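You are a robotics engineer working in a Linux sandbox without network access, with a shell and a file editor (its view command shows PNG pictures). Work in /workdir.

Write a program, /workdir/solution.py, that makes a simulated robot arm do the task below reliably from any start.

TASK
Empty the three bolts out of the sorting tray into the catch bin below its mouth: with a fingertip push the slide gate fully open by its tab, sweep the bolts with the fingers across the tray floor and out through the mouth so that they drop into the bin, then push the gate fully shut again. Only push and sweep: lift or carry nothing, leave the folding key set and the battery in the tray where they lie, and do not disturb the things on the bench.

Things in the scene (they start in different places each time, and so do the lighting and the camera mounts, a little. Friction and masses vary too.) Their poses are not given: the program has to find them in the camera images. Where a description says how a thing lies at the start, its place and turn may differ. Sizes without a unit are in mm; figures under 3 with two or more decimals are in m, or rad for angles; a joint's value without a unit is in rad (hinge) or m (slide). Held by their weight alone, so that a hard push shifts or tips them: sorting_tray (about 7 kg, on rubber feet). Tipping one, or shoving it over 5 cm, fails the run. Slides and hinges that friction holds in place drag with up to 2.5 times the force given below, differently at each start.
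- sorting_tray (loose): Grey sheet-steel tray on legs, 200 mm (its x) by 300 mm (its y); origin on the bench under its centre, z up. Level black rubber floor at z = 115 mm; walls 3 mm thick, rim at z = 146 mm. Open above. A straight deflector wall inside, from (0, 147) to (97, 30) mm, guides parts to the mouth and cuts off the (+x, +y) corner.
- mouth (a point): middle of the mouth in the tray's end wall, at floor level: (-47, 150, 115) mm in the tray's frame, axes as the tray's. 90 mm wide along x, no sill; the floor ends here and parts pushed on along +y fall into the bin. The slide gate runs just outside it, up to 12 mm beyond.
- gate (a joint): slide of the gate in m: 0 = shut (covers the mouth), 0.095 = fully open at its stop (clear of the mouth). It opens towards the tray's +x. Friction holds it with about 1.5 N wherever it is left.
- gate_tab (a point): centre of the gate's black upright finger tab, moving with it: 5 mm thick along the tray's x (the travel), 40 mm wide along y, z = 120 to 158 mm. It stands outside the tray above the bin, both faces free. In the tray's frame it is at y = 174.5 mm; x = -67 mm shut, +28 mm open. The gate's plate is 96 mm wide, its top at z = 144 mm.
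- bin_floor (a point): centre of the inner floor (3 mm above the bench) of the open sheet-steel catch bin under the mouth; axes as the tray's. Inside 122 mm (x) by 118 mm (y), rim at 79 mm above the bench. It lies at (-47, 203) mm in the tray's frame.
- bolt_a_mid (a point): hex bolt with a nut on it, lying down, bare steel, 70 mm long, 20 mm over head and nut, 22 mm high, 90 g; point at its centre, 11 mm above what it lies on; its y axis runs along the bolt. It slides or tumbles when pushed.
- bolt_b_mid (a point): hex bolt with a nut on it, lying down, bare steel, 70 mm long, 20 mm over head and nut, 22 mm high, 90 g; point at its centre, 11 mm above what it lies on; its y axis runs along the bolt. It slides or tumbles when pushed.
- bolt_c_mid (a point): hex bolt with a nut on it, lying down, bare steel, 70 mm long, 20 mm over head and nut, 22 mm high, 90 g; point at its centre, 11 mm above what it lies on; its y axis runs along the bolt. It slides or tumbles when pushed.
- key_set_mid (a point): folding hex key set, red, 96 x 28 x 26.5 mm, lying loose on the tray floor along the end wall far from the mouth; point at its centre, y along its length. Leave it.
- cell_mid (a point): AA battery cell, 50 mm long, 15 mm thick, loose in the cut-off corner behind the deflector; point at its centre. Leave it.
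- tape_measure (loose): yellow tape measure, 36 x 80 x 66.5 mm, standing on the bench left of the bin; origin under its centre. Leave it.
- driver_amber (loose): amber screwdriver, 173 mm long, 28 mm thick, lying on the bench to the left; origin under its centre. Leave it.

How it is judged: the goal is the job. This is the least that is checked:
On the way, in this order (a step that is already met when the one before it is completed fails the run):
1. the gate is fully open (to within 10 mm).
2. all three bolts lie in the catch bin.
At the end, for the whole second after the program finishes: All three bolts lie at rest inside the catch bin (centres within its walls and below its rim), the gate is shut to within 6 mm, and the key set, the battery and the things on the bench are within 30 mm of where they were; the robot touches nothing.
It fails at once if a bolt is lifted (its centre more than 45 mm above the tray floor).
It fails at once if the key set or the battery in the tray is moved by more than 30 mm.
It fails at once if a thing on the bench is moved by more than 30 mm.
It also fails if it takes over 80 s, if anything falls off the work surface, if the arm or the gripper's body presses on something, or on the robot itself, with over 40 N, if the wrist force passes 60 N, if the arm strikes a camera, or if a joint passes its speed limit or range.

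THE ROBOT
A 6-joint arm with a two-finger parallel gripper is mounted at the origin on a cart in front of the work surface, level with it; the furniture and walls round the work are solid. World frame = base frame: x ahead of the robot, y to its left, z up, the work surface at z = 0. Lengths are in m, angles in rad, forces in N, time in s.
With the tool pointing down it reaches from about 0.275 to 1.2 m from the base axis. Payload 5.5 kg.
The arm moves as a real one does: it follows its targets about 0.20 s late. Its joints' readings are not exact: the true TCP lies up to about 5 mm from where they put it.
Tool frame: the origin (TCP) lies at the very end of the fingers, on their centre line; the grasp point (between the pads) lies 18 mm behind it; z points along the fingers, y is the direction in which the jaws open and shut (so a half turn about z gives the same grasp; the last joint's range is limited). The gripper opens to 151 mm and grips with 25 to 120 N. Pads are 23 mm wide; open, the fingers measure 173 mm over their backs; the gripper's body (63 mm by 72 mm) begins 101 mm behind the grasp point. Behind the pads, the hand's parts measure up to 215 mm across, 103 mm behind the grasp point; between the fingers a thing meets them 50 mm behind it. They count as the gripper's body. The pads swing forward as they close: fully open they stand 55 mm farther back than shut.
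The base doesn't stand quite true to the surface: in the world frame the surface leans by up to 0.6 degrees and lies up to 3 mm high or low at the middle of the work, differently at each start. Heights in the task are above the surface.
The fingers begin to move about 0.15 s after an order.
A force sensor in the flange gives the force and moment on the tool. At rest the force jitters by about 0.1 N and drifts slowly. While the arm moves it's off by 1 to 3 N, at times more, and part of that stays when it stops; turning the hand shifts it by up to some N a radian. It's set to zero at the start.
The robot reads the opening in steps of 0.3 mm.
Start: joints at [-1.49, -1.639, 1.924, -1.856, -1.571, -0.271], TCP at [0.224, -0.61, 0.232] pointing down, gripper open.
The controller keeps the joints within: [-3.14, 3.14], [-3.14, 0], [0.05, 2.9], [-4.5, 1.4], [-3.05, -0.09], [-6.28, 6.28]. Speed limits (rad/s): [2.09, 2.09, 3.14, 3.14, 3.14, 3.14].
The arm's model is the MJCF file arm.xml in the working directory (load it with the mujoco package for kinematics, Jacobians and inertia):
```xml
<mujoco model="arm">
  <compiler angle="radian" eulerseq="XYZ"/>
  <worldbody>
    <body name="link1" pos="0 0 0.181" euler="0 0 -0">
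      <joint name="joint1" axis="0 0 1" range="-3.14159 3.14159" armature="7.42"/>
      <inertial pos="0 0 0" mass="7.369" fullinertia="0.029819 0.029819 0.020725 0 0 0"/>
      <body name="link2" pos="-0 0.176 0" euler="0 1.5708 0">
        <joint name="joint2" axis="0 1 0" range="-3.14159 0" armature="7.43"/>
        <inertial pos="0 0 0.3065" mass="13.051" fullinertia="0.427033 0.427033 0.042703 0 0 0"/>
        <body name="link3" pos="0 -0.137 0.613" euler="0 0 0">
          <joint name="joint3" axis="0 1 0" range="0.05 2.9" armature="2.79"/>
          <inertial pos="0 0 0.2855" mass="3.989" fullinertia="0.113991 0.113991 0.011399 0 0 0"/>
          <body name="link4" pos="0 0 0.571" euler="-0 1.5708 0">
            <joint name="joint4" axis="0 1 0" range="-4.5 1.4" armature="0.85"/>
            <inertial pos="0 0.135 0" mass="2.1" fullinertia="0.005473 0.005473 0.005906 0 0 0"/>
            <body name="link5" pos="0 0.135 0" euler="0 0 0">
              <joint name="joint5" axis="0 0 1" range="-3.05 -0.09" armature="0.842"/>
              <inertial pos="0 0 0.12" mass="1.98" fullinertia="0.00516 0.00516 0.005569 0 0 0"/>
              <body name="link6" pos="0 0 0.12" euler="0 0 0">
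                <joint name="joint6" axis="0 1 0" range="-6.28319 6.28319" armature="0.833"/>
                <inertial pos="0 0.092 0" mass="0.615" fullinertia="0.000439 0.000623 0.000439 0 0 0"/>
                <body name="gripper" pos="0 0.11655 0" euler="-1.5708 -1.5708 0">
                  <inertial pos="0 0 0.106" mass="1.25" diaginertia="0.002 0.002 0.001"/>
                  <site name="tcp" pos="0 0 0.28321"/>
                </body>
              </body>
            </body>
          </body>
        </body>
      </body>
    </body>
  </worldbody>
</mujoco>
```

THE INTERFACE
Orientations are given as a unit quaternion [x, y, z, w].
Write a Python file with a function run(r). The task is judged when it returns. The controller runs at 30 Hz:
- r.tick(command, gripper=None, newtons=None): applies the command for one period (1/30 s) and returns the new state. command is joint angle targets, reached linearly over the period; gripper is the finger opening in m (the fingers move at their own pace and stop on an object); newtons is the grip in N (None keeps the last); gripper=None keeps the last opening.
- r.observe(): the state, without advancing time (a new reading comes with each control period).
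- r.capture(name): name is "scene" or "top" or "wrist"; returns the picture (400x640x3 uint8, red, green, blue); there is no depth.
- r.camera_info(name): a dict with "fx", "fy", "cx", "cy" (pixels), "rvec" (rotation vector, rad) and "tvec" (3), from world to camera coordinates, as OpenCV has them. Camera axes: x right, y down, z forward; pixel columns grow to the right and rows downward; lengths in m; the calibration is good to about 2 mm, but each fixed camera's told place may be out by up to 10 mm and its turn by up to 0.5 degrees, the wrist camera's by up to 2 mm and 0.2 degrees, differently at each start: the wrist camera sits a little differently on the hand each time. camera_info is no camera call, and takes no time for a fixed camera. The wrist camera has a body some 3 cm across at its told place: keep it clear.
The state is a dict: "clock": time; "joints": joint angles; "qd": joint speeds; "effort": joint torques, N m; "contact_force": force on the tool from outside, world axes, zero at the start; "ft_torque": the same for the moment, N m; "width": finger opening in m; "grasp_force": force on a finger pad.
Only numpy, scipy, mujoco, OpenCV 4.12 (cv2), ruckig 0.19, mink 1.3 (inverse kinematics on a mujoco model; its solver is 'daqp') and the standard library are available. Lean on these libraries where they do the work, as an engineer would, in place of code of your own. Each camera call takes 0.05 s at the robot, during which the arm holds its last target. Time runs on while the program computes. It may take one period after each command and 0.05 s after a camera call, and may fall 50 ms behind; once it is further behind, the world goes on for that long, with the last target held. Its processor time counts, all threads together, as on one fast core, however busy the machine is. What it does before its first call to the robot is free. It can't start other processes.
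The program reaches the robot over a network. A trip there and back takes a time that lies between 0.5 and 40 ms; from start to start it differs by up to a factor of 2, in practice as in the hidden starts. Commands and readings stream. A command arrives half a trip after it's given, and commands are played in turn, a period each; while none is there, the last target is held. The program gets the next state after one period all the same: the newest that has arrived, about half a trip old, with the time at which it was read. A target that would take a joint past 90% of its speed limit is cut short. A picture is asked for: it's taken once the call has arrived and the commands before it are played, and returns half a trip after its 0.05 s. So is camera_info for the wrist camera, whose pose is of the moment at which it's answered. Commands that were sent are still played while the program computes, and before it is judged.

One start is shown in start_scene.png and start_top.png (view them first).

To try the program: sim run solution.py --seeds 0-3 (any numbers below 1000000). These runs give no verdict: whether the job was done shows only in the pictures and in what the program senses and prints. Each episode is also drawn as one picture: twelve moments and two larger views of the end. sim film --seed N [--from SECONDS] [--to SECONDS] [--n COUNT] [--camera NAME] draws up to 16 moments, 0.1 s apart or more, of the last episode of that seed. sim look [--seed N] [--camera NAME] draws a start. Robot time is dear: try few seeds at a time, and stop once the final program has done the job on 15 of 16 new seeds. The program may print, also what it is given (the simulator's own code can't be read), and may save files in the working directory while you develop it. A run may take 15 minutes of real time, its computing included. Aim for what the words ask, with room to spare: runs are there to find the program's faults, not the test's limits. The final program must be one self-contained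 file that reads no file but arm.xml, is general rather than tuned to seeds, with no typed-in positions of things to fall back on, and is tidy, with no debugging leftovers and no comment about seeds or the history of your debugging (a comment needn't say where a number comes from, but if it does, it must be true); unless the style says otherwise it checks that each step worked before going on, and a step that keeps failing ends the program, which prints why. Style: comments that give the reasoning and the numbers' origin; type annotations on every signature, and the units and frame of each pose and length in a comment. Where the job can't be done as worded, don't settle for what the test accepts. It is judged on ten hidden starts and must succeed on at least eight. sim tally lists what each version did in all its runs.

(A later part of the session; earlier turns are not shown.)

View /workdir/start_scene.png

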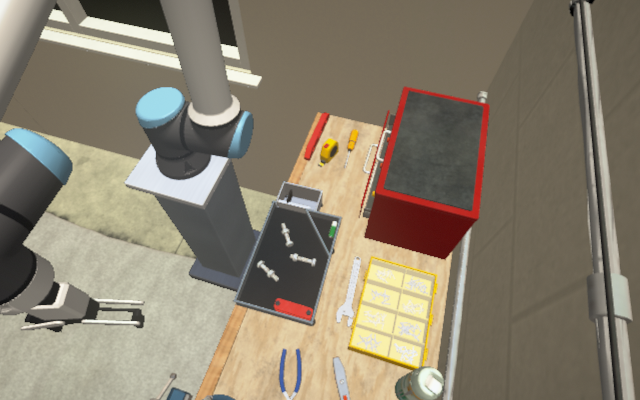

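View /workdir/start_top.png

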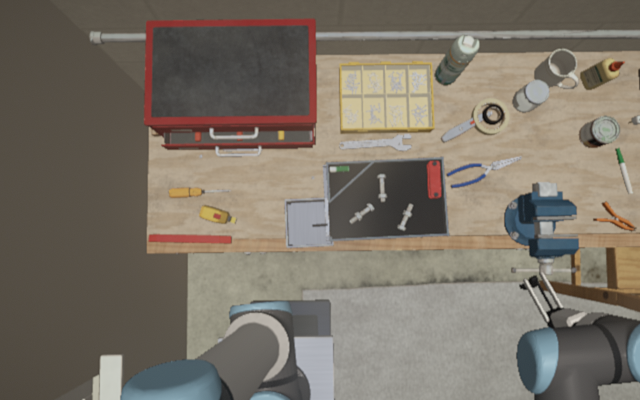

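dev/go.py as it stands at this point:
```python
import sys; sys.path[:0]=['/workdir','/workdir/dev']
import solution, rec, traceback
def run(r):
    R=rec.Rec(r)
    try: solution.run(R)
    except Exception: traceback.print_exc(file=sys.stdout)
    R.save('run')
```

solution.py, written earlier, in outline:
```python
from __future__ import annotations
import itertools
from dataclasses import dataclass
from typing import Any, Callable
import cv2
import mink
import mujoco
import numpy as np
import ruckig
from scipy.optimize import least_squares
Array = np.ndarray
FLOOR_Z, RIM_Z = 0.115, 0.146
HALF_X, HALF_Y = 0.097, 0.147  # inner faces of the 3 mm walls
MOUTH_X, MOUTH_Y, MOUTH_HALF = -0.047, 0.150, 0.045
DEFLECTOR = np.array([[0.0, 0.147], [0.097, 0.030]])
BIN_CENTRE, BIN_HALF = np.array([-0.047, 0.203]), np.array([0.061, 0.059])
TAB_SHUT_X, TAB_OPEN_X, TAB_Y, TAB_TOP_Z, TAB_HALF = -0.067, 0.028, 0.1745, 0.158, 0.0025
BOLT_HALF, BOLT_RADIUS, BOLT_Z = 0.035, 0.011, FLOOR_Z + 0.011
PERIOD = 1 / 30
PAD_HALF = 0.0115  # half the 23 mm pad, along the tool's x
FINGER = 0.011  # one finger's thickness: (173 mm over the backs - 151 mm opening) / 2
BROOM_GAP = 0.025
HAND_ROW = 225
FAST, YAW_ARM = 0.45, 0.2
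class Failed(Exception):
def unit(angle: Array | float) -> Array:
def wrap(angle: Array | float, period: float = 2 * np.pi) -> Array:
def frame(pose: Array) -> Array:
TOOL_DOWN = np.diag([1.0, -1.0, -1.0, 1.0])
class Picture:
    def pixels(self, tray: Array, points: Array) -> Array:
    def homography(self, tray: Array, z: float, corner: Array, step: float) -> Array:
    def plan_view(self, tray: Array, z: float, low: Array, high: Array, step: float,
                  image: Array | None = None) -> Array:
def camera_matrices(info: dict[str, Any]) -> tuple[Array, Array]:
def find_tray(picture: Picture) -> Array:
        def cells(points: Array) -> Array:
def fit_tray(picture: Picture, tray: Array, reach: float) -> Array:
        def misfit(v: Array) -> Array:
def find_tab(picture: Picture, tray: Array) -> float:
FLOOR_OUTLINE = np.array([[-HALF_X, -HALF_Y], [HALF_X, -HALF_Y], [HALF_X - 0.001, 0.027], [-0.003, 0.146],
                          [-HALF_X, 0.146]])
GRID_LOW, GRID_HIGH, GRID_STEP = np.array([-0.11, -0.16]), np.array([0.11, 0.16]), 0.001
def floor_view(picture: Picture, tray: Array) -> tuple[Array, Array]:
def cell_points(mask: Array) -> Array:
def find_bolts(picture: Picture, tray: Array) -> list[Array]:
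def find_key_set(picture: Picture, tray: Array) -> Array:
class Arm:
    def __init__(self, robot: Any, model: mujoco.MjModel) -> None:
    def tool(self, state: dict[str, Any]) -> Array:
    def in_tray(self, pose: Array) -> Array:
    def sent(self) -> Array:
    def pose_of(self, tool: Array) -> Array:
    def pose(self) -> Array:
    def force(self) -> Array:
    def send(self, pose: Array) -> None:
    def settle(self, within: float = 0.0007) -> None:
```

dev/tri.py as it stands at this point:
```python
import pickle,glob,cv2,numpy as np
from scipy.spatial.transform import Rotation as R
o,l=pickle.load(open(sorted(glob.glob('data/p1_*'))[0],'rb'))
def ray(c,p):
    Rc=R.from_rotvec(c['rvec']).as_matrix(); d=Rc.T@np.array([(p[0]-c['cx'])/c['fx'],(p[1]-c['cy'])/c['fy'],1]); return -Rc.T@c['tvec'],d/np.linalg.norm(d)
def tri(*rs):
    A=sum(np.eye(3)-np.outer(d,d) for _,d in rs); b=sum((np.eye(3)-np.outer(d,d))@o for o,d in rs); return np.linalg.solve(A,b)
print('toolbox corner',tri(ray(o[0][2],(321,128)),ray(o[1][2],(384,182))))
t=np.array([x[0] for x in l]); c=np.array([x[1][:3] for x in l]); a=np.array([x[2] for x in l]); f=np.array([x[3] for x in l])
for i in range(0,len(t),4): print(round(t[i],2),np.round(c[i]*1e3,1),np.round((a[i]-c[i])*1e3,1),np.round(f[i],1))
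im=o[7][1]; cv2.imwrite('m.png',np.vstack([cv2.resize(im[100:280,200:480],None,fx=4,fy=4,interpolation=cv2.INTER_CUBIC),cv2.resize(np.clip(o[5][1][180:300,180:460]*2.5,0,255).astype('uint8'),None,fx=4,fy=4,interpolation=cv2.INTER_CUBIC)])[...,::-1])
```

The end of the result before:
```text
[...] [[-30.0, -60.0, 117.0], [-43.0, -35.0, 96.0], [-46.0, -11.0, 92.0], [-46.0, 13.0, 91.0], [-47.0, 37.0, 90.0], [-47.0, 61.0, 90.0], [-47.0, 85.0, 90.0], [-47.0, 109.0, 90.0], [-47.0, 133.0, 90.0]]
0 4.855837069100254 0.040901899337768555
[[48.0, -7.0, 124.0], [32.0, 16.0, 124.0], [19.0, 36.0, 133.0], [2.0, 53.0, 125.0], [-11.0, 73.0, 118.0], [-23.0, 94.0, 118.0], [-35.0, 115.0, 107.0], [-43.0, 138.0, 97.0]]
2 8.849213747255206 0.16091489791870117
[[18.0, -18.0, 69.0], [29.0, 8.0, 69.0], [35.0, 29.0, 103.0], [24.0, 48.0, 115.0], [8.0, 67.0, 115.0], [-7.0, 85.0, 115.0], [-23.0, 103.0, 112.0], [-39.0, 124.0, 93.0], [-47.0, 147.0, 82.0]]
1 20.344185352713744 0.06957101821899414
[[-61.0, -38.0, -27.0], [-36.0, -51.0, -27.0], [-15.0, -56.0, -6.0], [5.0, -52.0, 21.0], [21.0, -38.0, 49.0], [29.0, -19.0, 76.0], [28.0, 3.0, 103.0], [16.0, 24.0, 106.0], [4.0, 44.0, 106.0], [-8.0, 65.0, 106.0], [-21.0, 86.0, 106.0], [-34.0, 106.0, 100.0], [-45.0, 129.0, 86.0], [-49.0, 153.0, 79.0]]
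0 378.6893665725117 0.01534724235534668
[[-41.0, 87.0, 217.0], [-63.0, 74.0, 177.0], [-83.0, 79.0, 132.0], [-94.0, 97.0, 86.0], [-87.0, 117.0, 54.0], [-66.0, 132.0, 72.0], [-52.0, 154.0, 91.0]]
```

```bash
cd /workdir; sim run dev/go.py --seeds 0
```

```text
seed 0: ran (42.17 s, 0.47 s of it while the program computed)
  peaks (forces smoothed over 0.04 s; joint_speed as a share of its limit): {'wrist_N': 18.58, 'joint_speed': 0.81}
  printed:
    fit [ 0.5102 -0.3342  0.     -0.0922] -0.0006 120
    tab -0.06575
    gate True 0.029232899719566503 [-10.13423057  -1.25116054   7.41538962] 7.0417
    fit [ 0.5095 -0.3346  0.     -0.0919] -0.0008 120
    9.2667 tab 0.027749999999999993 [[-0.031, 0.044, 1.53], [-0.041, -0.036, -2.674], [0.034, 0.015, -2.55]]
    0 6.304069818950748
    floor True 0.11838019116840132 [-2.67453469  1.30700446  8.63536216] 13.225
    0 [-4. 43.] 178 [25. -2.  0.] [-6.2  4.4 14.4]
    5 [-9. 43.] 174 [22. -1.  1.] [ 0.1 -0.5  0.1]
    10 [-23.  44.] 153 [19. -1.  6.] [-2.2 -3.4  1.1]
    15 [-34.  50.] 127 [19. -0.  8.] [-5.8 -3.5  1.7]
    20 [-40.  62.] 110 [19. -1.  6.] [-7.1 -4.4 -0.1]
    25 [-41.  77.] 106 [17. -1. -0.] [-7.8 -3.7 -0.8]
    30 [-42.  92.] 105 [17. -1. -0.] [-8.6 -4.6  0.4]
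    35 [-42. 107.] 105 [16. -1. -2.] [-8.4 -5.2 -0.1]
    40 [-42. 122.] 105 [ 15.  18. -13.] [-8.3 -3.5  1.5]
    45 [-42. 137.] 105 None [-8.6 -4.2  0.1]
    fit [ 0.5103 -0.3333  0.0034 -0.0941] -0.0015 119
    17.9083 tab 0.027249999999999993 [[-0.041, -0.037, -2.67], [0.033, 0.015, -2.549]]
    0 4.048342767460728
    0 [-29. -60.] 117 [26. -1.  0.] [ 0.5 -0.5 -0.3]
    5 [-32. -55.] 115 [24. -1.  0.] [ 0.5 -1.8 -1. ]
    10 [-39. -43.] 103 [20.  1.  9.] [-0.9 -0.5  0.7]
    15 [-43. -29.] 96 [20.  1.  9.] [-2.2 -1.3  0.7]
    20 [-45. -14.] 93 [20.  1.  9.] [-2.6  0.3 -0.1]
    25 [-46.   1.] 92 [20.  1.  9.] [-2.6  0.2  0.8]
    30 [-46.  16.] 91 [20.  1.  9.] [-3.7 -0.5  1.5]
    35 [-47.  31.] 90 [20.  1.  9.] [-3.1 -0.8  0.9]
    40 [-47.  46.] 90 [20.  1.  9.] [-3.6 -0.5  0.7]
    45 [-47.  61.] 90 [20.  1.  9.] [-3.4 -1.1  1.2]
    50 [-47.  76.] 90 [19.  1.  9.] [-2.9 -0.4  1.1]
    55 [-47.  91.] 90 [19.  1.  9.] [-4.  -0.4  1.5]
    60 [-47. 106.] 90 [19.  1. 10.] [-3.4 -0.8  1.4]
    65 [-47. 121.] 90 None [-2.8 -0.7  1.5]
    70 [-47. 136.] 90 None [-3.4  0.9  0.2]
    fit [ 0.5103 -0.3335  0.0034 -0.0926] -0.0016 119
    26.2167 tab 0.027749999999999993 [[0.033, 0.015, -2.546]]
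    0 4.838388472941579
    0 [48. -7.] 124 [26. -1. -0.] [ 0.6 -0.2  0.2]
    5 [45. -2.] 124 [24. -1. -0.] [ 1.5 -1.7 -0.2]
    10 [37.  9.] 124 [20.  1.  9.] [ 0.8 -1.2  1.3]
    15 [29. 22.] 127 [20.  1.  9.] [ 1.5 -0.2 -1. ]
    20 [20. 34.] 132 [20.  1.  9.] [ 2.2  0.1 -0.3]
    25 [10. 44.] 128 [20.  1.  9.] [ 1.4 -1.3  0.7]
    30 [-0. 56.] 123 [20.  1.  9.] [ 0.7 -1.   0.4]
    35 [-9. 68.] 119 [20.  1.  9.] [ 0.2 -1.9  1.3]
    40 [-16.  81.] 118 [20.  1.  9.] [-1.3 -0.6  0.7]
    45 [-23.  95.] 117 [20.  1.  9.] [-0.6 -1.3  1.5]
    50 [-31. 107.] 112 [18.  5.  7.] [-1.1 -1.   0.9]
    55 [-37. 121.] 104 [15. 21.  6.] [-2.3 -1.5  1.5]
    60 [-42. 136.] 98 None [-3.2  1.5  0.4]
    fit [ 0.5103 -0.3332  0.0034 -0.0945] -0.0015 120
    34.15 tab 0.027249999999999993 []
    gate True -0.0651917257947356 [10.82061054  1.10137693 -7.39318693] 38.6167
    fit [ 0.5102 -0.3334  0.0034 -0.0917] -0.0015 120
    tab -0.06625
    saved data/run_113725.pkl
seed 0 drawn, picture: /workdir/pics/film_4_0.png
1 run
```

View /workdir/pics/film_4_0.png

```bash
cd /workdir; cat > dev/show.py <<'E'
import pickle,sys,cv2,numpy as np
d=pickle.load(open(sys.argv[1],'rb')); P=d['pics']; idx=eval(sys.argv[2]) if len(sys.argv)>2 else range(1,len(P))
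crop=len(sys.argv)>3
T=[]
for i in idx:
    im=P[i][1]; im=(im[70:270,150:470] if crop else cv2.resize(im,(320,200),interpolation=cv2.INTER_AREA)).copy()
    cv2.putText(im,f"{i} {P[i][2]['clock']:.1f}",(2,14),0,.5,(255,255,0),1); T.append(im)
while len(T)%5: T.append(T[0]*0)
cv2.imwrite('m.png',np.vstack([np.hstack(T[i:i+5]) for i in range(0,len(T),5)])[...,::-1])
E
python3 dev/show.py data/run_113725.pkl "[*range(3,13),14,16,20,26,27,28,*range(30,43,2),41]" c
python3 - <<'E'
import pickle,numpy as np,mujoco,cv2
d=pickle.load(open('data/run_113725.pkl','rb'))
m=mujoco.MjModel.from_xml_path('arm.xml'); D=mujoco.MjData(m)
def fk(q): D.qpos[:]=q; mujoco.mj_kinematics(m,D); return D.site_xpos[0].copy()*1e3
for q,s in d['log']:
    if 6.6<s['clock']<7.5 or 12.8<s['clock']<13.7: print(round(s['clock'],2),np.round(fk(q),1),np.round(fk(s['joints']),1),np.round(s['contact_force'],1))
P=d['pics']; cv2.imwrite('m1.png',np.vstack([np.hstack([P[1][1],P[2][1]]),np.hstack([P[13][1],P[-1][1]])])[...,::-1])
E
```

View /workdir/m.png

View /workdir/m1.png

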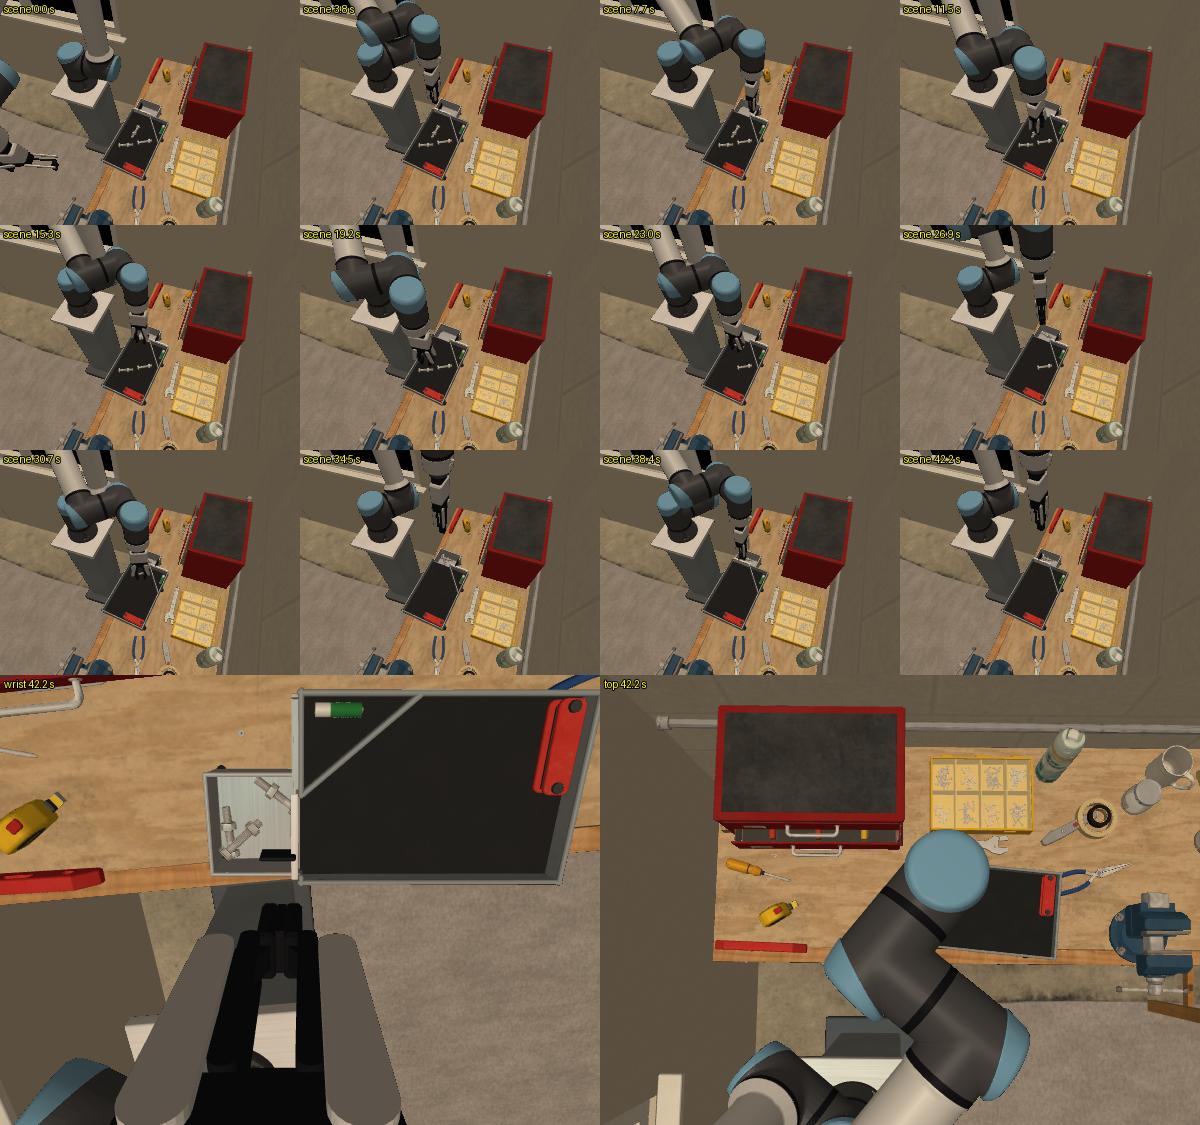

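```text
6.61 [ 540.3 -156.7  134. ] [ 538.6 -156.7  134. ] [-10.3  -4.2   1.2]
6.64 [ 540.5 -156.7  134. ] [ 538.9 -156.7  134. ] [-10.1  -4.5   1.7]
6.67 [ 540.8 -156.7  134. ] [ 539.1 -156.8  134. ] [-10.3  -4.3   1.8]
6.71 [ 541.1 -156.8  134. ] [ 539.4 -156.8  134. ] [-10.3  -4.2   1.5]
6.74 [ 541.3 -156.8  134. ] [ 539.7 -156.8  134. ] [-10.4  -4.2   1.5]
6.78 [ 541.6 -156.8  134. ] [ 539.9 -156.9  134.1] [-10.4  -4.6   1.5]
6.81 [ 541.9 -156.8  134. ] [ 540.2 -156.9  134. ] [-10.2  -4.7   1.3]
6.84 [ 542.1 -156.9  134. ] [ 540.4 -156.9  134. ] [-10.4  -4.3   1.4]
6.88 [ 542.4 -156.9  134. ] [ 540.7 -156.9  134.1] [-10.4  -4.5   1.6]
6.91 [ 542.7 -156.9  134. ] [ 541.  -156.9  134.1] [-10.8  -4.    1.5]
6.94 [ 542.9 -156.9  134. ] [ 541.2 -157.   134. ] [-10.5  -4.2   1.5]
6.97 [ 543.2 -157.   134. ] [ 541.5 -157.   134. ] [-10.4  -4.2   1.6]
7.01 [ 543.5 -157.   134. ] [ 541.7 -157.   134. ] [-14.6  -3.9   4.7]
7.04 [ 543.7 -157.   134. ] [ 541.8 -157.   134. ] [-17.7  -3.    7.3]
7.08 [ 541.8 -157.   134. ] [ 541.9 -157.1  134. ] [-20.7  -2.5   9.5]
7.11 [ 541.8 -157.   134. ] [ 542.  -157.   133.9] [-23.4  -1.7  11.6]
7.14 [ 541.2 -157.   134. ] [ 542.  -157.1  133.9] [-22.2  -1.8  11.6]
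7.17 [ 539.9 -156.8  134. ] [ 541.9 -157.1  133.9] [-20.2  -1.9   9.3]
7.21 [ 537.6 -156.6  134. ] [ 541.8 -157.1  134. ] [-16.9  -2.8   6.9]
7.24 [ 535.  -156.3  134. ] [ 541.6 -157.1  134. ] [-10.8  -3.3   2.5]
7.28 [ 532.5 -156.   134. ] [ 541.2 -157.1  134. ] [-6.7 -2.6 -0.6]
7.31 [ 530.3 -155.8  134. ] [ 540.3 -156.9  134. ] [-6.4 -2.8 -0.2]
7.34 [ 529.1 -155.7  134. ] [ 539.  -156.8  134. ] [-6.1 -3.4 -0.1]
7.38 [ 528.7 -155.6  134. ] [ 537.4 -156.6  134. ] [-6.4 -2.7 -0.1]
7.41 [ 528.7 -155.6  134. ] [ 535.7 -156.4  134. ] [-7.8 -2.4  0.3]
7.44 [ 528.7 -155.6  134.1] [ 534.1 -156.2  134. ] [-8.  -2.2 -0.5]
7.47 [ 528.7 -155.6  134.6] [ 532.7 -156.   134. ] [-7.6 -2.5 -0.3]
12.82 [ 508.9 -291.6  120. ] [ 508.9 -291.6  121.5] [  4.7 -11.5   0.1]
12.86 [ 508.9 -291.6  119.7] [ 508.9 -291.6  121.3] [  4.4 -11.7  -0.1]
12.89 [ 508.9 -291.6  119.5] [ 508.9 -291.6  121. ] [  4.3 -11.8   0.2]
12.93 [ 508.9 -291.6  119.2] [ 508.9 -291.6  120.7] [  4.5 -11.8   0.1]
12.96 [ 508.9 -291.6  118.9] [ 508.9 -291.6  120.5] [  4.8 -11.8   0.6]
12.99 [ 508.9 -291.6  118.7] [ 508.9 -291.6  120.3] [  4.6 -12.1   0.5]
13.03 [ 508.9 -291.6  118.4] [ 508.9 -291.6  120. ] [  4.7 -12.3   0.1]
13.06 [ 508.9 -291.6  118.1] [ 508.9 -291.6  119.7] [  4.6 -11.8   0.1]
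13.09 [ 508.9 -291.6  117.9] [ 508.9 -291.6  119.4] [  4.6 -11.5   0.2]
13.12 [ 508.9 -291.6  117.6] [ 508.9 -291.6  119.1] [  4.5 -11.8   0.5]
13.16 [ 508.9 -291.6  117.3] [ 508.9 -291.6  118.9] [  4.6 -11.8   0.4]
13.19 [ 508.9 -291.6  117.1] [ 508.9 -291.6  118.6] [  4.6 -11.5   0.3]
13.22 [ 508.9 -291.6  116.8] [ 508.9 -291.6  118.4] [  1.6 -10.1   8.5]
13.26 [ 508.9 -291.6  118.4] [ 509.  -291.7  118.3] [-0.6 -7.5 14. ]
13.29 [ 508.9 -291.6  118.5] [ 509.  -291.7  118.3] [-3.  -5.7 18.7]
13.38 [ 508.9 -291.6  122.4] [ 509.  -291.7  118.4] [-0.1 -8.2 10.5]
13.41 [ 502.  -290.7  122.4] [ 509.  -291.7  118.4] [ 1.2 -9.6  6.8]
13.44 [ 499.2 -290.7  122.4] [ 508.8 -291.6  118.7] [  4.8 -11.2  -0.7]
13.47 [ 496.5 -290.6  122.4] [ 508.2 -291.5  119.3] [  4.9 -11.8   0.2]
13.51 [ 493.8 -290.1  122.4] [ 506.9 -291.4  119.9] [  5.  -11.   -0.1]
13.59 [ 491.2 -289.4  122.4] [ 502.  -291.   121.3] [  4.3 -12.7  -1.2]
13.62 [ 488.6 -288.4  122.4] [ 500.1 -290.8  121.6] [  2.5 -12.7  -1.3]
13.66 [ 486.2 -287.1  122.4] [ 498.2 -290.6  121.9] [  3.7 -13.5  -0.2]
13.69 [ 483.9 -285.7  122.4] [ 496.4 -290.3  122. ] [  3.8 -12.6  -0.2]
```

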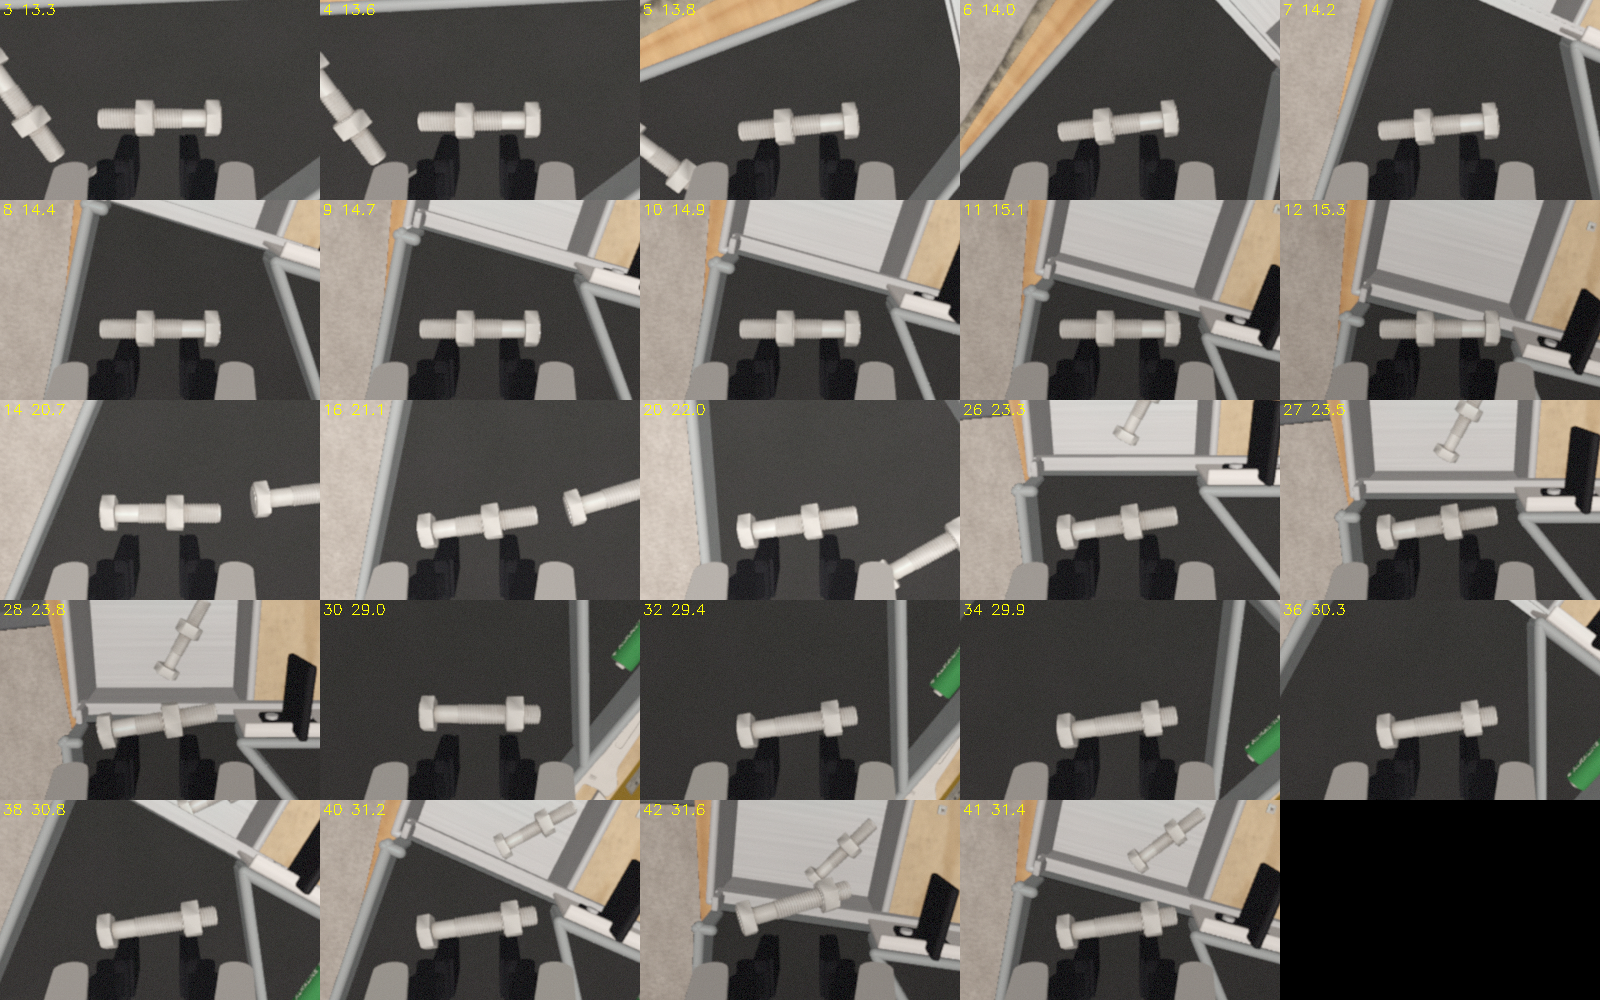

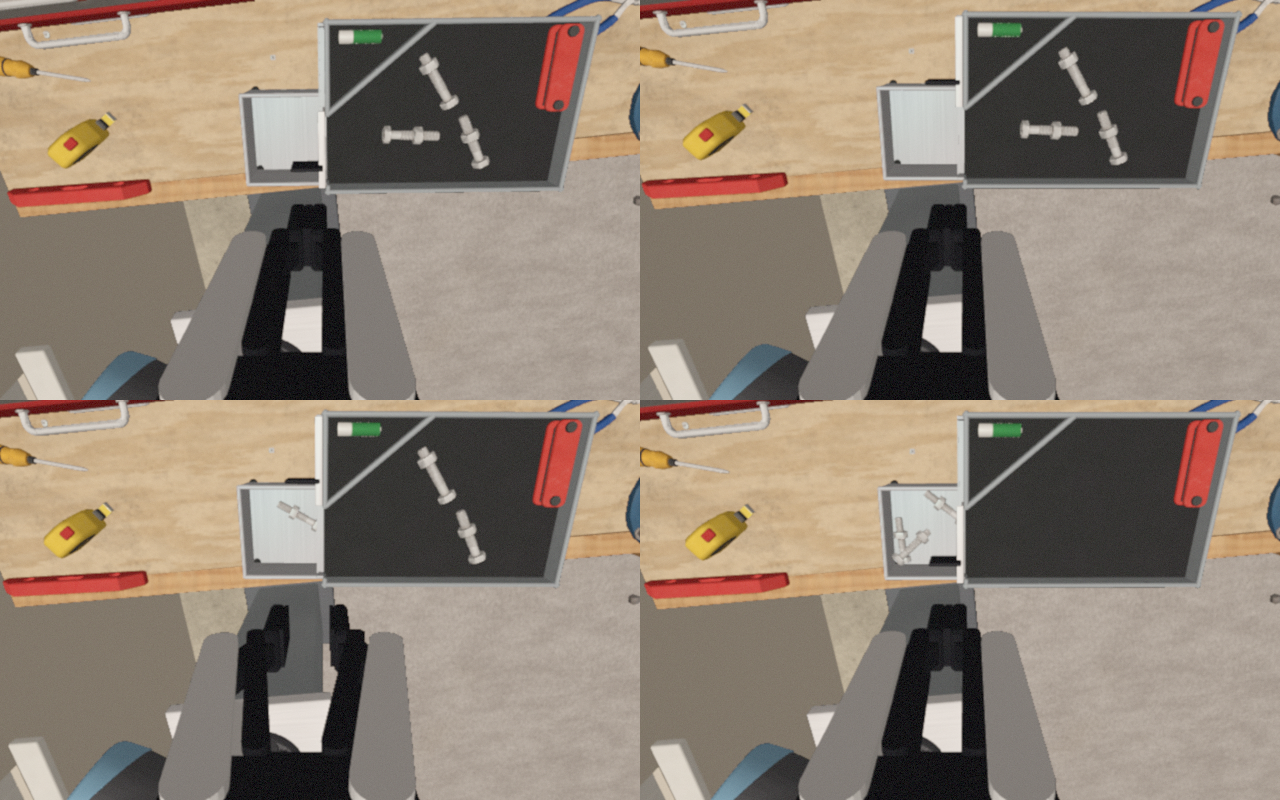

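```bash
cd /workdir; mkdir -p data/looks; time (for s in $(seq 100 139); do f=$(sim look --seed $s --camera top | awk '{print $2}'); mv $f data/looks/$s.png; done)
cat > dev/dist.py <<'E'
import sys; sys.path.insert(0,'.')
import solution as S, pickle,glob,cv2,numpy as np
S.HAND_ROW=400
K,E=S.camera_matrices(pickle.load(open('data/run_113725.pkl','rb'))['info']['top'])
T=[];L=[]
for f in sorted(glob.glob('data/looks/*.png')):
    p=S.Picture(cv2.imread(f)[...,::-1].copy(),K@E); tr=S.find_tray(p)
    try: tr=S.fit_tray(p,tr,.008)
    except S.Failed: pass
    b=S.find_bolts(p,tr); k=S.find_key_set(p,tr); L.append((b,k))
    print(f,np.round(tr,3),[np.round(x*[1e3,1e3,57.3]).tolist() for x in b],np.round(k.mean(0)*1e3))
    T.append(p.plan_view(tr,.126,np.array([-.12,-.17]),[.12,.2],.0015)[::-1])
pickle.dump(L,open('data/layouts.pkl','wb'))
cv2.imwrite('m.png',np.vstack([np.hstack(T[i:i+10]) for i in range(0,40,10)])[...,::-1])
E
python3 dev/dist.py | grep -v ^fit
```

View /workdir/m.png

```text
data/looks/100.png [ 0.544 -0.28   0.    -0.098] [[-44.0, 59.0, -143.0], [-27.0, -48.0, 92.0], [40.0, 6.0, 135.0]] [  45. -121.]
data/looks/101.png [ 0.538 -0.281  0.     0.009] [[46.0, 5.0, 98.0], [-43.0, -39.0, 76.0], [-40.0, 40.0, 51.0], [-94.0, 41.0, 90.0], [-93.0, 112.0, 90.0]] [  42. -119.]
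data/looks/102.png [ 0.544 -0.327  0.    -0.004] [[-36.0, -48.0, 147.0], [46.0, 7.0, 157.0], [-34.0, 49.0, -157.0]] [  46. -126.]
data/looks/103.png [ 0.501 -0.308  0.     0.086] [[39.0, 11.0, 120.0], [-41.0, 63.0, 65.0], [-35.0, -64.0, -177.0]] [  43. -122.]
data/looks/104.png [ 0.528 -0.315  0.    -0.062] [[-43.0, -44.0, 93.0], [39.0, 15.0, 46.0], [-37.0, 59.0, -161.0]] [  44. -126.]
data/looks/105.png [ 0.542 -0.223  0.     0.036] [[38.0, 7.0, 117.0], [-43.0, -53.0, 139.0], [-49.0, 44.0, -150.0]] [  44. -123.]
data/looks/106.png [ 0.52  -0.297  0.    -0.018] [[32.0, -5.0, 57.0], [-28.0, 42.0, -136.0], [-30.0, -65.0, -166.0]] [  46. -125.]
data/looks/107.png [ 0.542 -0.304  0.     0.083] [[28.0, 19.0, 112.0], [-53.0, 41.0, -164.0], [-39.0, -58.0, 120.0]] [  43. -123.]
data/looks/108.png [ 0.551 -0.323  0.    -0.047] [[33.0, 11.0, 53.0], [-42.0, 46.0, 93.0], [-46.0, -61.0, 86.0]] [  43. -124.]
data/looks/109.png [ 0.53  -0.327  0.    -0.046] [[-38.0, -55.0, 126.0], [-36.0, 51.0, 132.0], [28.0, 27.0, -140.0]] [  46. -124.]
data/looks/110.png [ 0.515 -0.233  0.    -0.008] [[-49.0, 55.0, 74.0], [27.0, 10.0, 128.0], [-50.0, -47.0, -164.0]] [  43. -124.]
data/looks/111.png [ 0.505 -0.348  0.     0.066] [[29.0, 5.0, 110.0], [-34.0, -59.0, 113.0], [-54.0, 60.0, -178.0]] [  44. -124.]
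data/looks/112.png [ 0.534 -0.306  0.    -0.082] [[29.0, 19.0, 149.0], [-36.0, 66.0, -152.0], [-58.0, -46.0, -141.0]] [  43. -123.]
data/looks/113.png [ 0.515 -0.323  0.     0.001] [[25.0, 13.0, 74.0], [-44.0, -32.0, -175.0], [-43.0, 46.0, 106.0]] [  46. -119.]
data/looks/114.png [ 0.565 -0.391  0.     0.044] [[37.0, 5.0, -144.0], [-37.0, -43.0, 129.0], [-44.0, 53.0, -157.0]] [  45. -123.]
data/looks/115.png [ 0.518 -0.292  0.     0.083] [[-51.0, -58.0, 92.0], [29.0, 8.0, 97.0], [-40.0, 46.0, 87.0]] [  44. -121.]
data/looks/116.png [ 0.496 -0.237  0.     0.084] [[32.0, 10.0, 97.0], [-29.0, 69.0, 124.0], [-42.0, -43.0, 142.0]] [  35. -122.]
data/looks/117.png [ 0.521 -0.335  0.    -0.046] [[-38.0, -54.0, 86.0], [27.0, 15.0, 146.0], [-52.0, 67.0, 149.0]] [  45. -122.]
data/looks/118.png [ 0.503 -0.298  0.    -0.068] [[32.0, 23.0, 142.0], [-35.0, 49.0, 64.0], [-38.0, -60.0, 98.0]] [  43. -120.]
data/looks/119.png [ 0.543 -0.273  0.    -0.043] [[-33.0, -58.0, 131.0], [-49.0, 63.0, 155.0], [33.0, 27.0, 170.0]] [  42. -123.]
data/looks/120.png [ 0.558 -0.311  0.     0.051] [[-37.0, -48.0, 79.0], [45.0, 9.0, -158.0], [-45.0, 52.0, 155.0]] [  44. -122.]
data/looks/121.png [ 0.553 -0.275  0.     0.035] [[26.0, -1.0, 94.0], [-31.0, 49.0, 59.0], [-38.0, -42.0, 84.0]] [  41. -120.]
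data/looks/122.png [ 0.547 -0.299  0.    -0.035] [[43.0, 19.0, 82.0], [-36.0, -46.0, 152.0], [-43.0, 41.0, -154.0]] [  41. -122.]
data/looks/123.png [ 0.535 -0.303  0.    -0.077] [[-32.0, 45.0, 71.0], [-49.0, -46.0, -136.0], [43.0, 21.0, 121.0]] [  45. -122.]
data/looks/124.png [ 0.528 -0.316  0.     0.079] [[34.0, 5.0, 90.0], [-39.0, -34.0, 156.0], [-31.0, 44.0, -153.0]] [  44. -122.]
data/looks/125.png [ 0.528 -0.327  0.    -0.082] [[31.0, 2.0, 117.0], [-47.0, 58.0, -136.0], [-48.0, -46.0, 78.0]] [  45. -125.]
data/looks/126.png [ 0.519 -0.236  0.     0.133] [[36.0, -2.0, 69.0], [-48.0, -59.0, 103.0], [-50.0, 58.0, 130.0]] [  43. -123.]
data/looks/127.png [ 0.519 -0.333  0.     0.098] [[31.0, -1.0, 97.0], [-31.0, 58.0, 138.0], [-45.0, -51.0, 57.0]] [  45. -123.]
data/looks/128.png [ 0.568 -0.275  0.     0.003] [[34.0, 12.0, 158.0], [-33.0, 61.0, 116.0], [-50.0, -51.0, 68.0]] [  47. -125.]
data/looks/129.png [ 0.5   -0.319  0.     0.072] [[-33.0, -44.0, 73.0], [-50.0, 60.0, 114.0], [42.0, -0.0, -160.0]] [  45. -122.]
data/looks/130.png [ 0.579 -0.352  0.     0.006] [[-33.0, -48.0, 128.0], [40.0, 1.0, 127.0], [-40.0, 51.0, -162.0]] [  44. -121.]
data/looks/131.png [ 0.545 -0.287  0.    -0.087] [[39.0, 20.0, 104.0], [-34.0, 42.0, 51.0], [-51.0, -33.0, 152.0]] [  44. -122.]
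data/looks/132.png [ 0.516 -0.248  0.     0.065] [[-46.0, 67.0, 99.0], [-30.0, -46.0, 103.0], [44.0, -0.0, -160.0]] [  45. -122.]
data/looks/133.png [ 0.545 -0.309  0.     0.048] [[37.0, 14.0, 101.0], [-36.0, -57.0, 78.0], [-49.0, 51.0, -154.0]] [  43. -122.]
data/looks/134.png [ 0.525 -0.289  0.     0.076] [[-52.0, 48.0, -137.0], [26.0, 11.0, 161.0], [-49.0, -49.0, -178.0]] [  44. -125.]
data/looks/135.png [ 0.533 -0.314  0.     0.098] [[44.0, 11.0, 91.0], [-46.0, -53.0, 126.0], [-50.0, 69.0, 148.0]] [  45. -120.]
data/looks/136.png [ 0.536 -0.318  0.    -0.046] [[28.0, 16.0, 88.0], [-47.0, 52.0, 70.0], [-33.0, -54.0, -159.0]] [  44. -122.]
data/looks/137.png [ 0.546 -0.28   0.     0.054] [[24.0, 14.0, 141.0], [-40.0, -53.0, 69.0], [-37.0, 50.0, -167.0]] [  45. -124.]
data/looks/138.png [ 0.508 -0.261  0.     0.099] [[-46.0, 51.0, 99.0], [25.0, 16.0, 128.0], [-34.0, -53.0, -175.0]] [  43. -121.]
data/looks/139.png [ 0.496 -0.31   0.    -0.11 ] [[44.0, 14.0, 78.0], [-48.0, 69.0, 125.0], [-35.0, -54.0, -153.0]] [  44. -121.]

real	5m3.832s
user	0m2.923s
sys	0m1.262s
```

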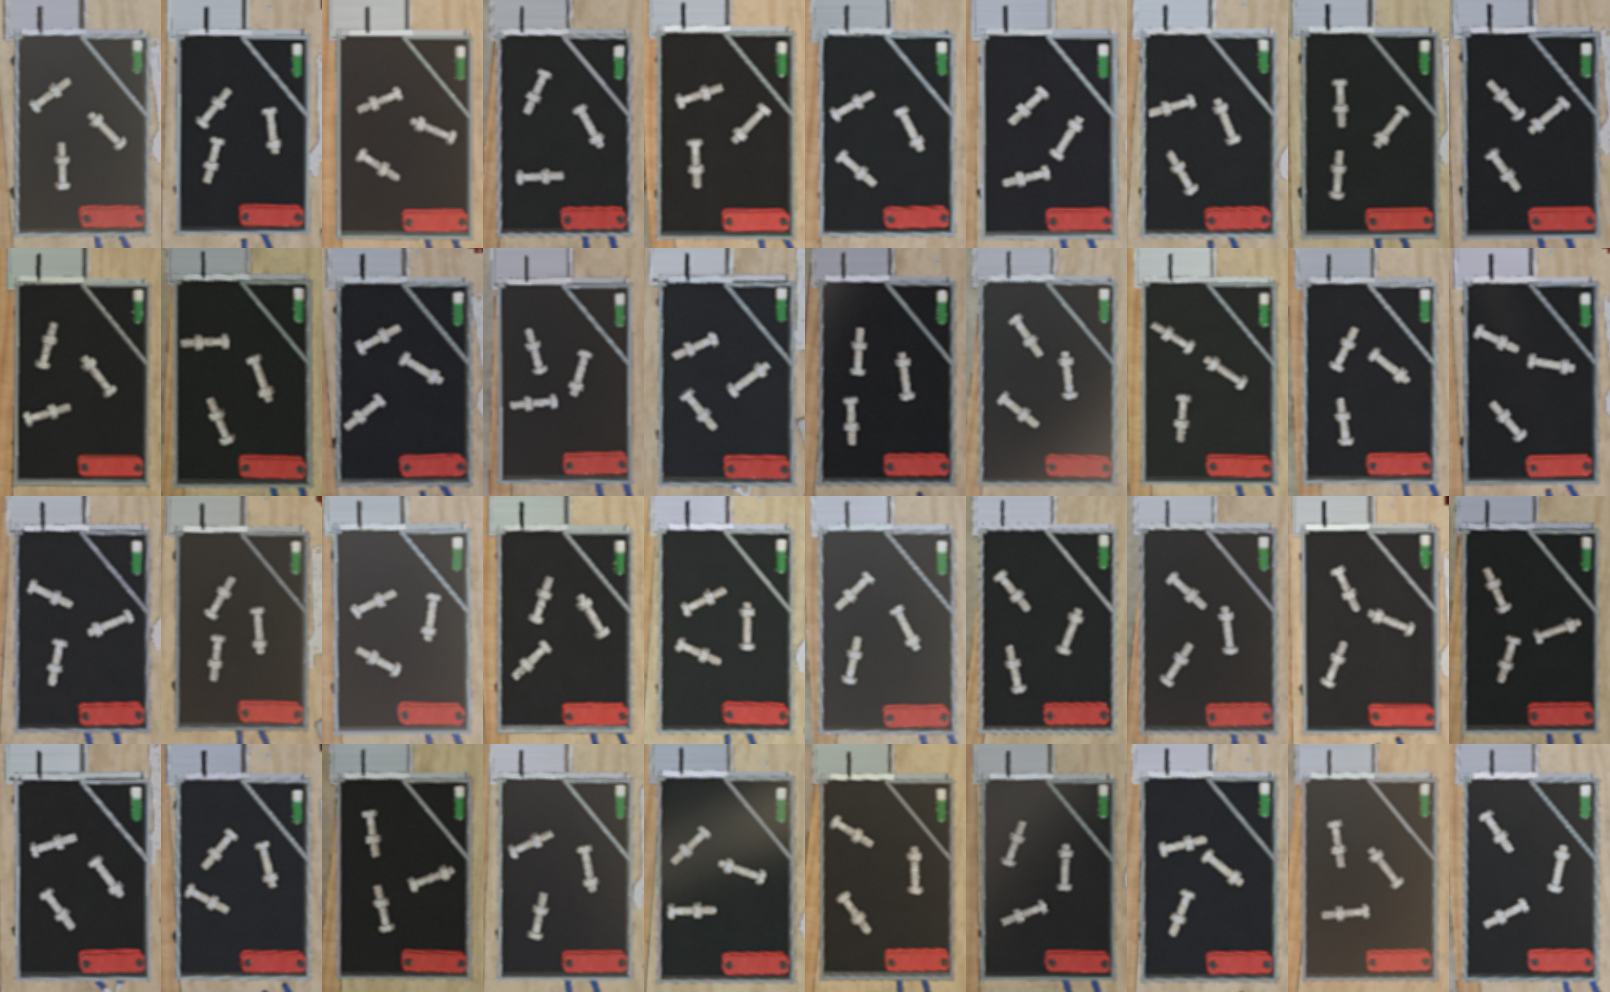

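```bash
cd /workdir; python3 - <<'E'
import pickle,glob,cv2,numpy as np
o,l=pickle.load(open(sorted(glob.glob('data/p1_*'))[0],'rb'))
a=cv2.resize(o[0][1][100:200,200:340],None,fx=6,fy=6,interpolation=cv2.INTER_CUBIC)
b=cv2.resize(o[1][1][110:260,330:420],None,fx=4,fy=4,interpolation=cv2.INTER_CUBIC)
cv2.imwrite('m.png',np.hstack([a,b])[...,::-1])
E
```

View /workdir/m.png

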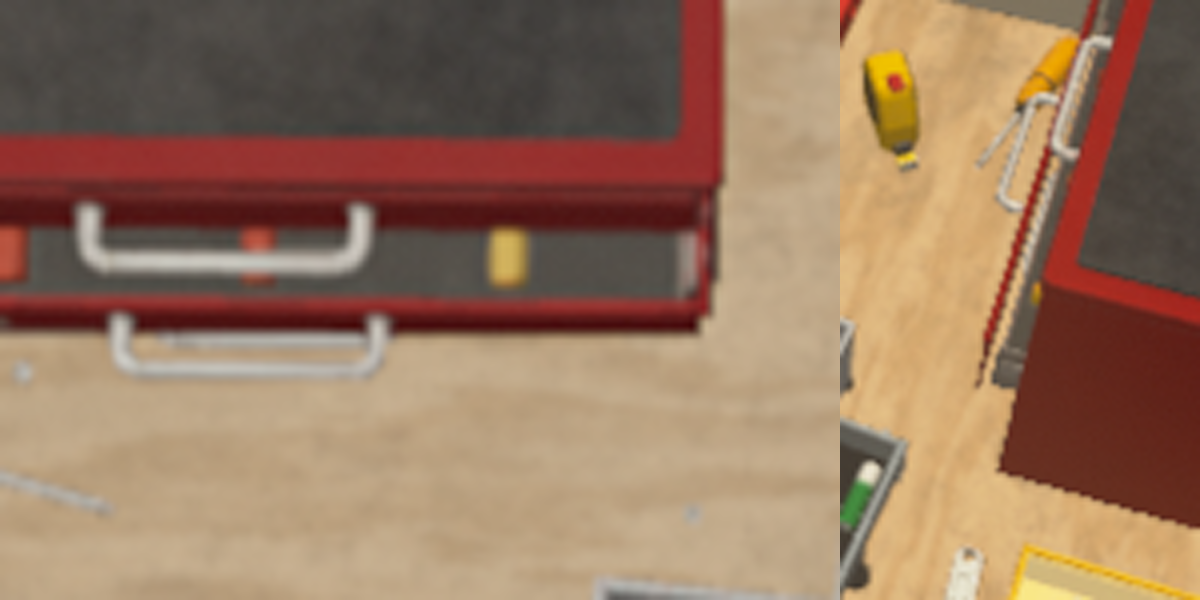

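```bash
cd /workdir; python3 - <<'E'
exec(open('dev/tri.py').read().split("print('toolbox")[0])
for n,a,b in [('drawer corner top',(708,303),(988,345)),('low handle',(378,368),(1000,203)),('top handle',(358,262),(1057,150)),('box',(720,182),(1045,281))]:
    print(n,tri(ray(o[0][2],(200+a[0]/6-.5,100+a[1]/6-.5)),ray(o[1][2],(330+(b[0]-840)/4-.5,110+b[1]/4-.5))))
E
```

```text
drawer corner top [ 0.6582292  -0.11802962  0.19150337]
low handle [0.63485262 0.02069794 0.16923591]
top handle [0.66555177 0.02190918 0.2381121 ]
box [ 0.68527904 -0.1228478   0.28403704]
```

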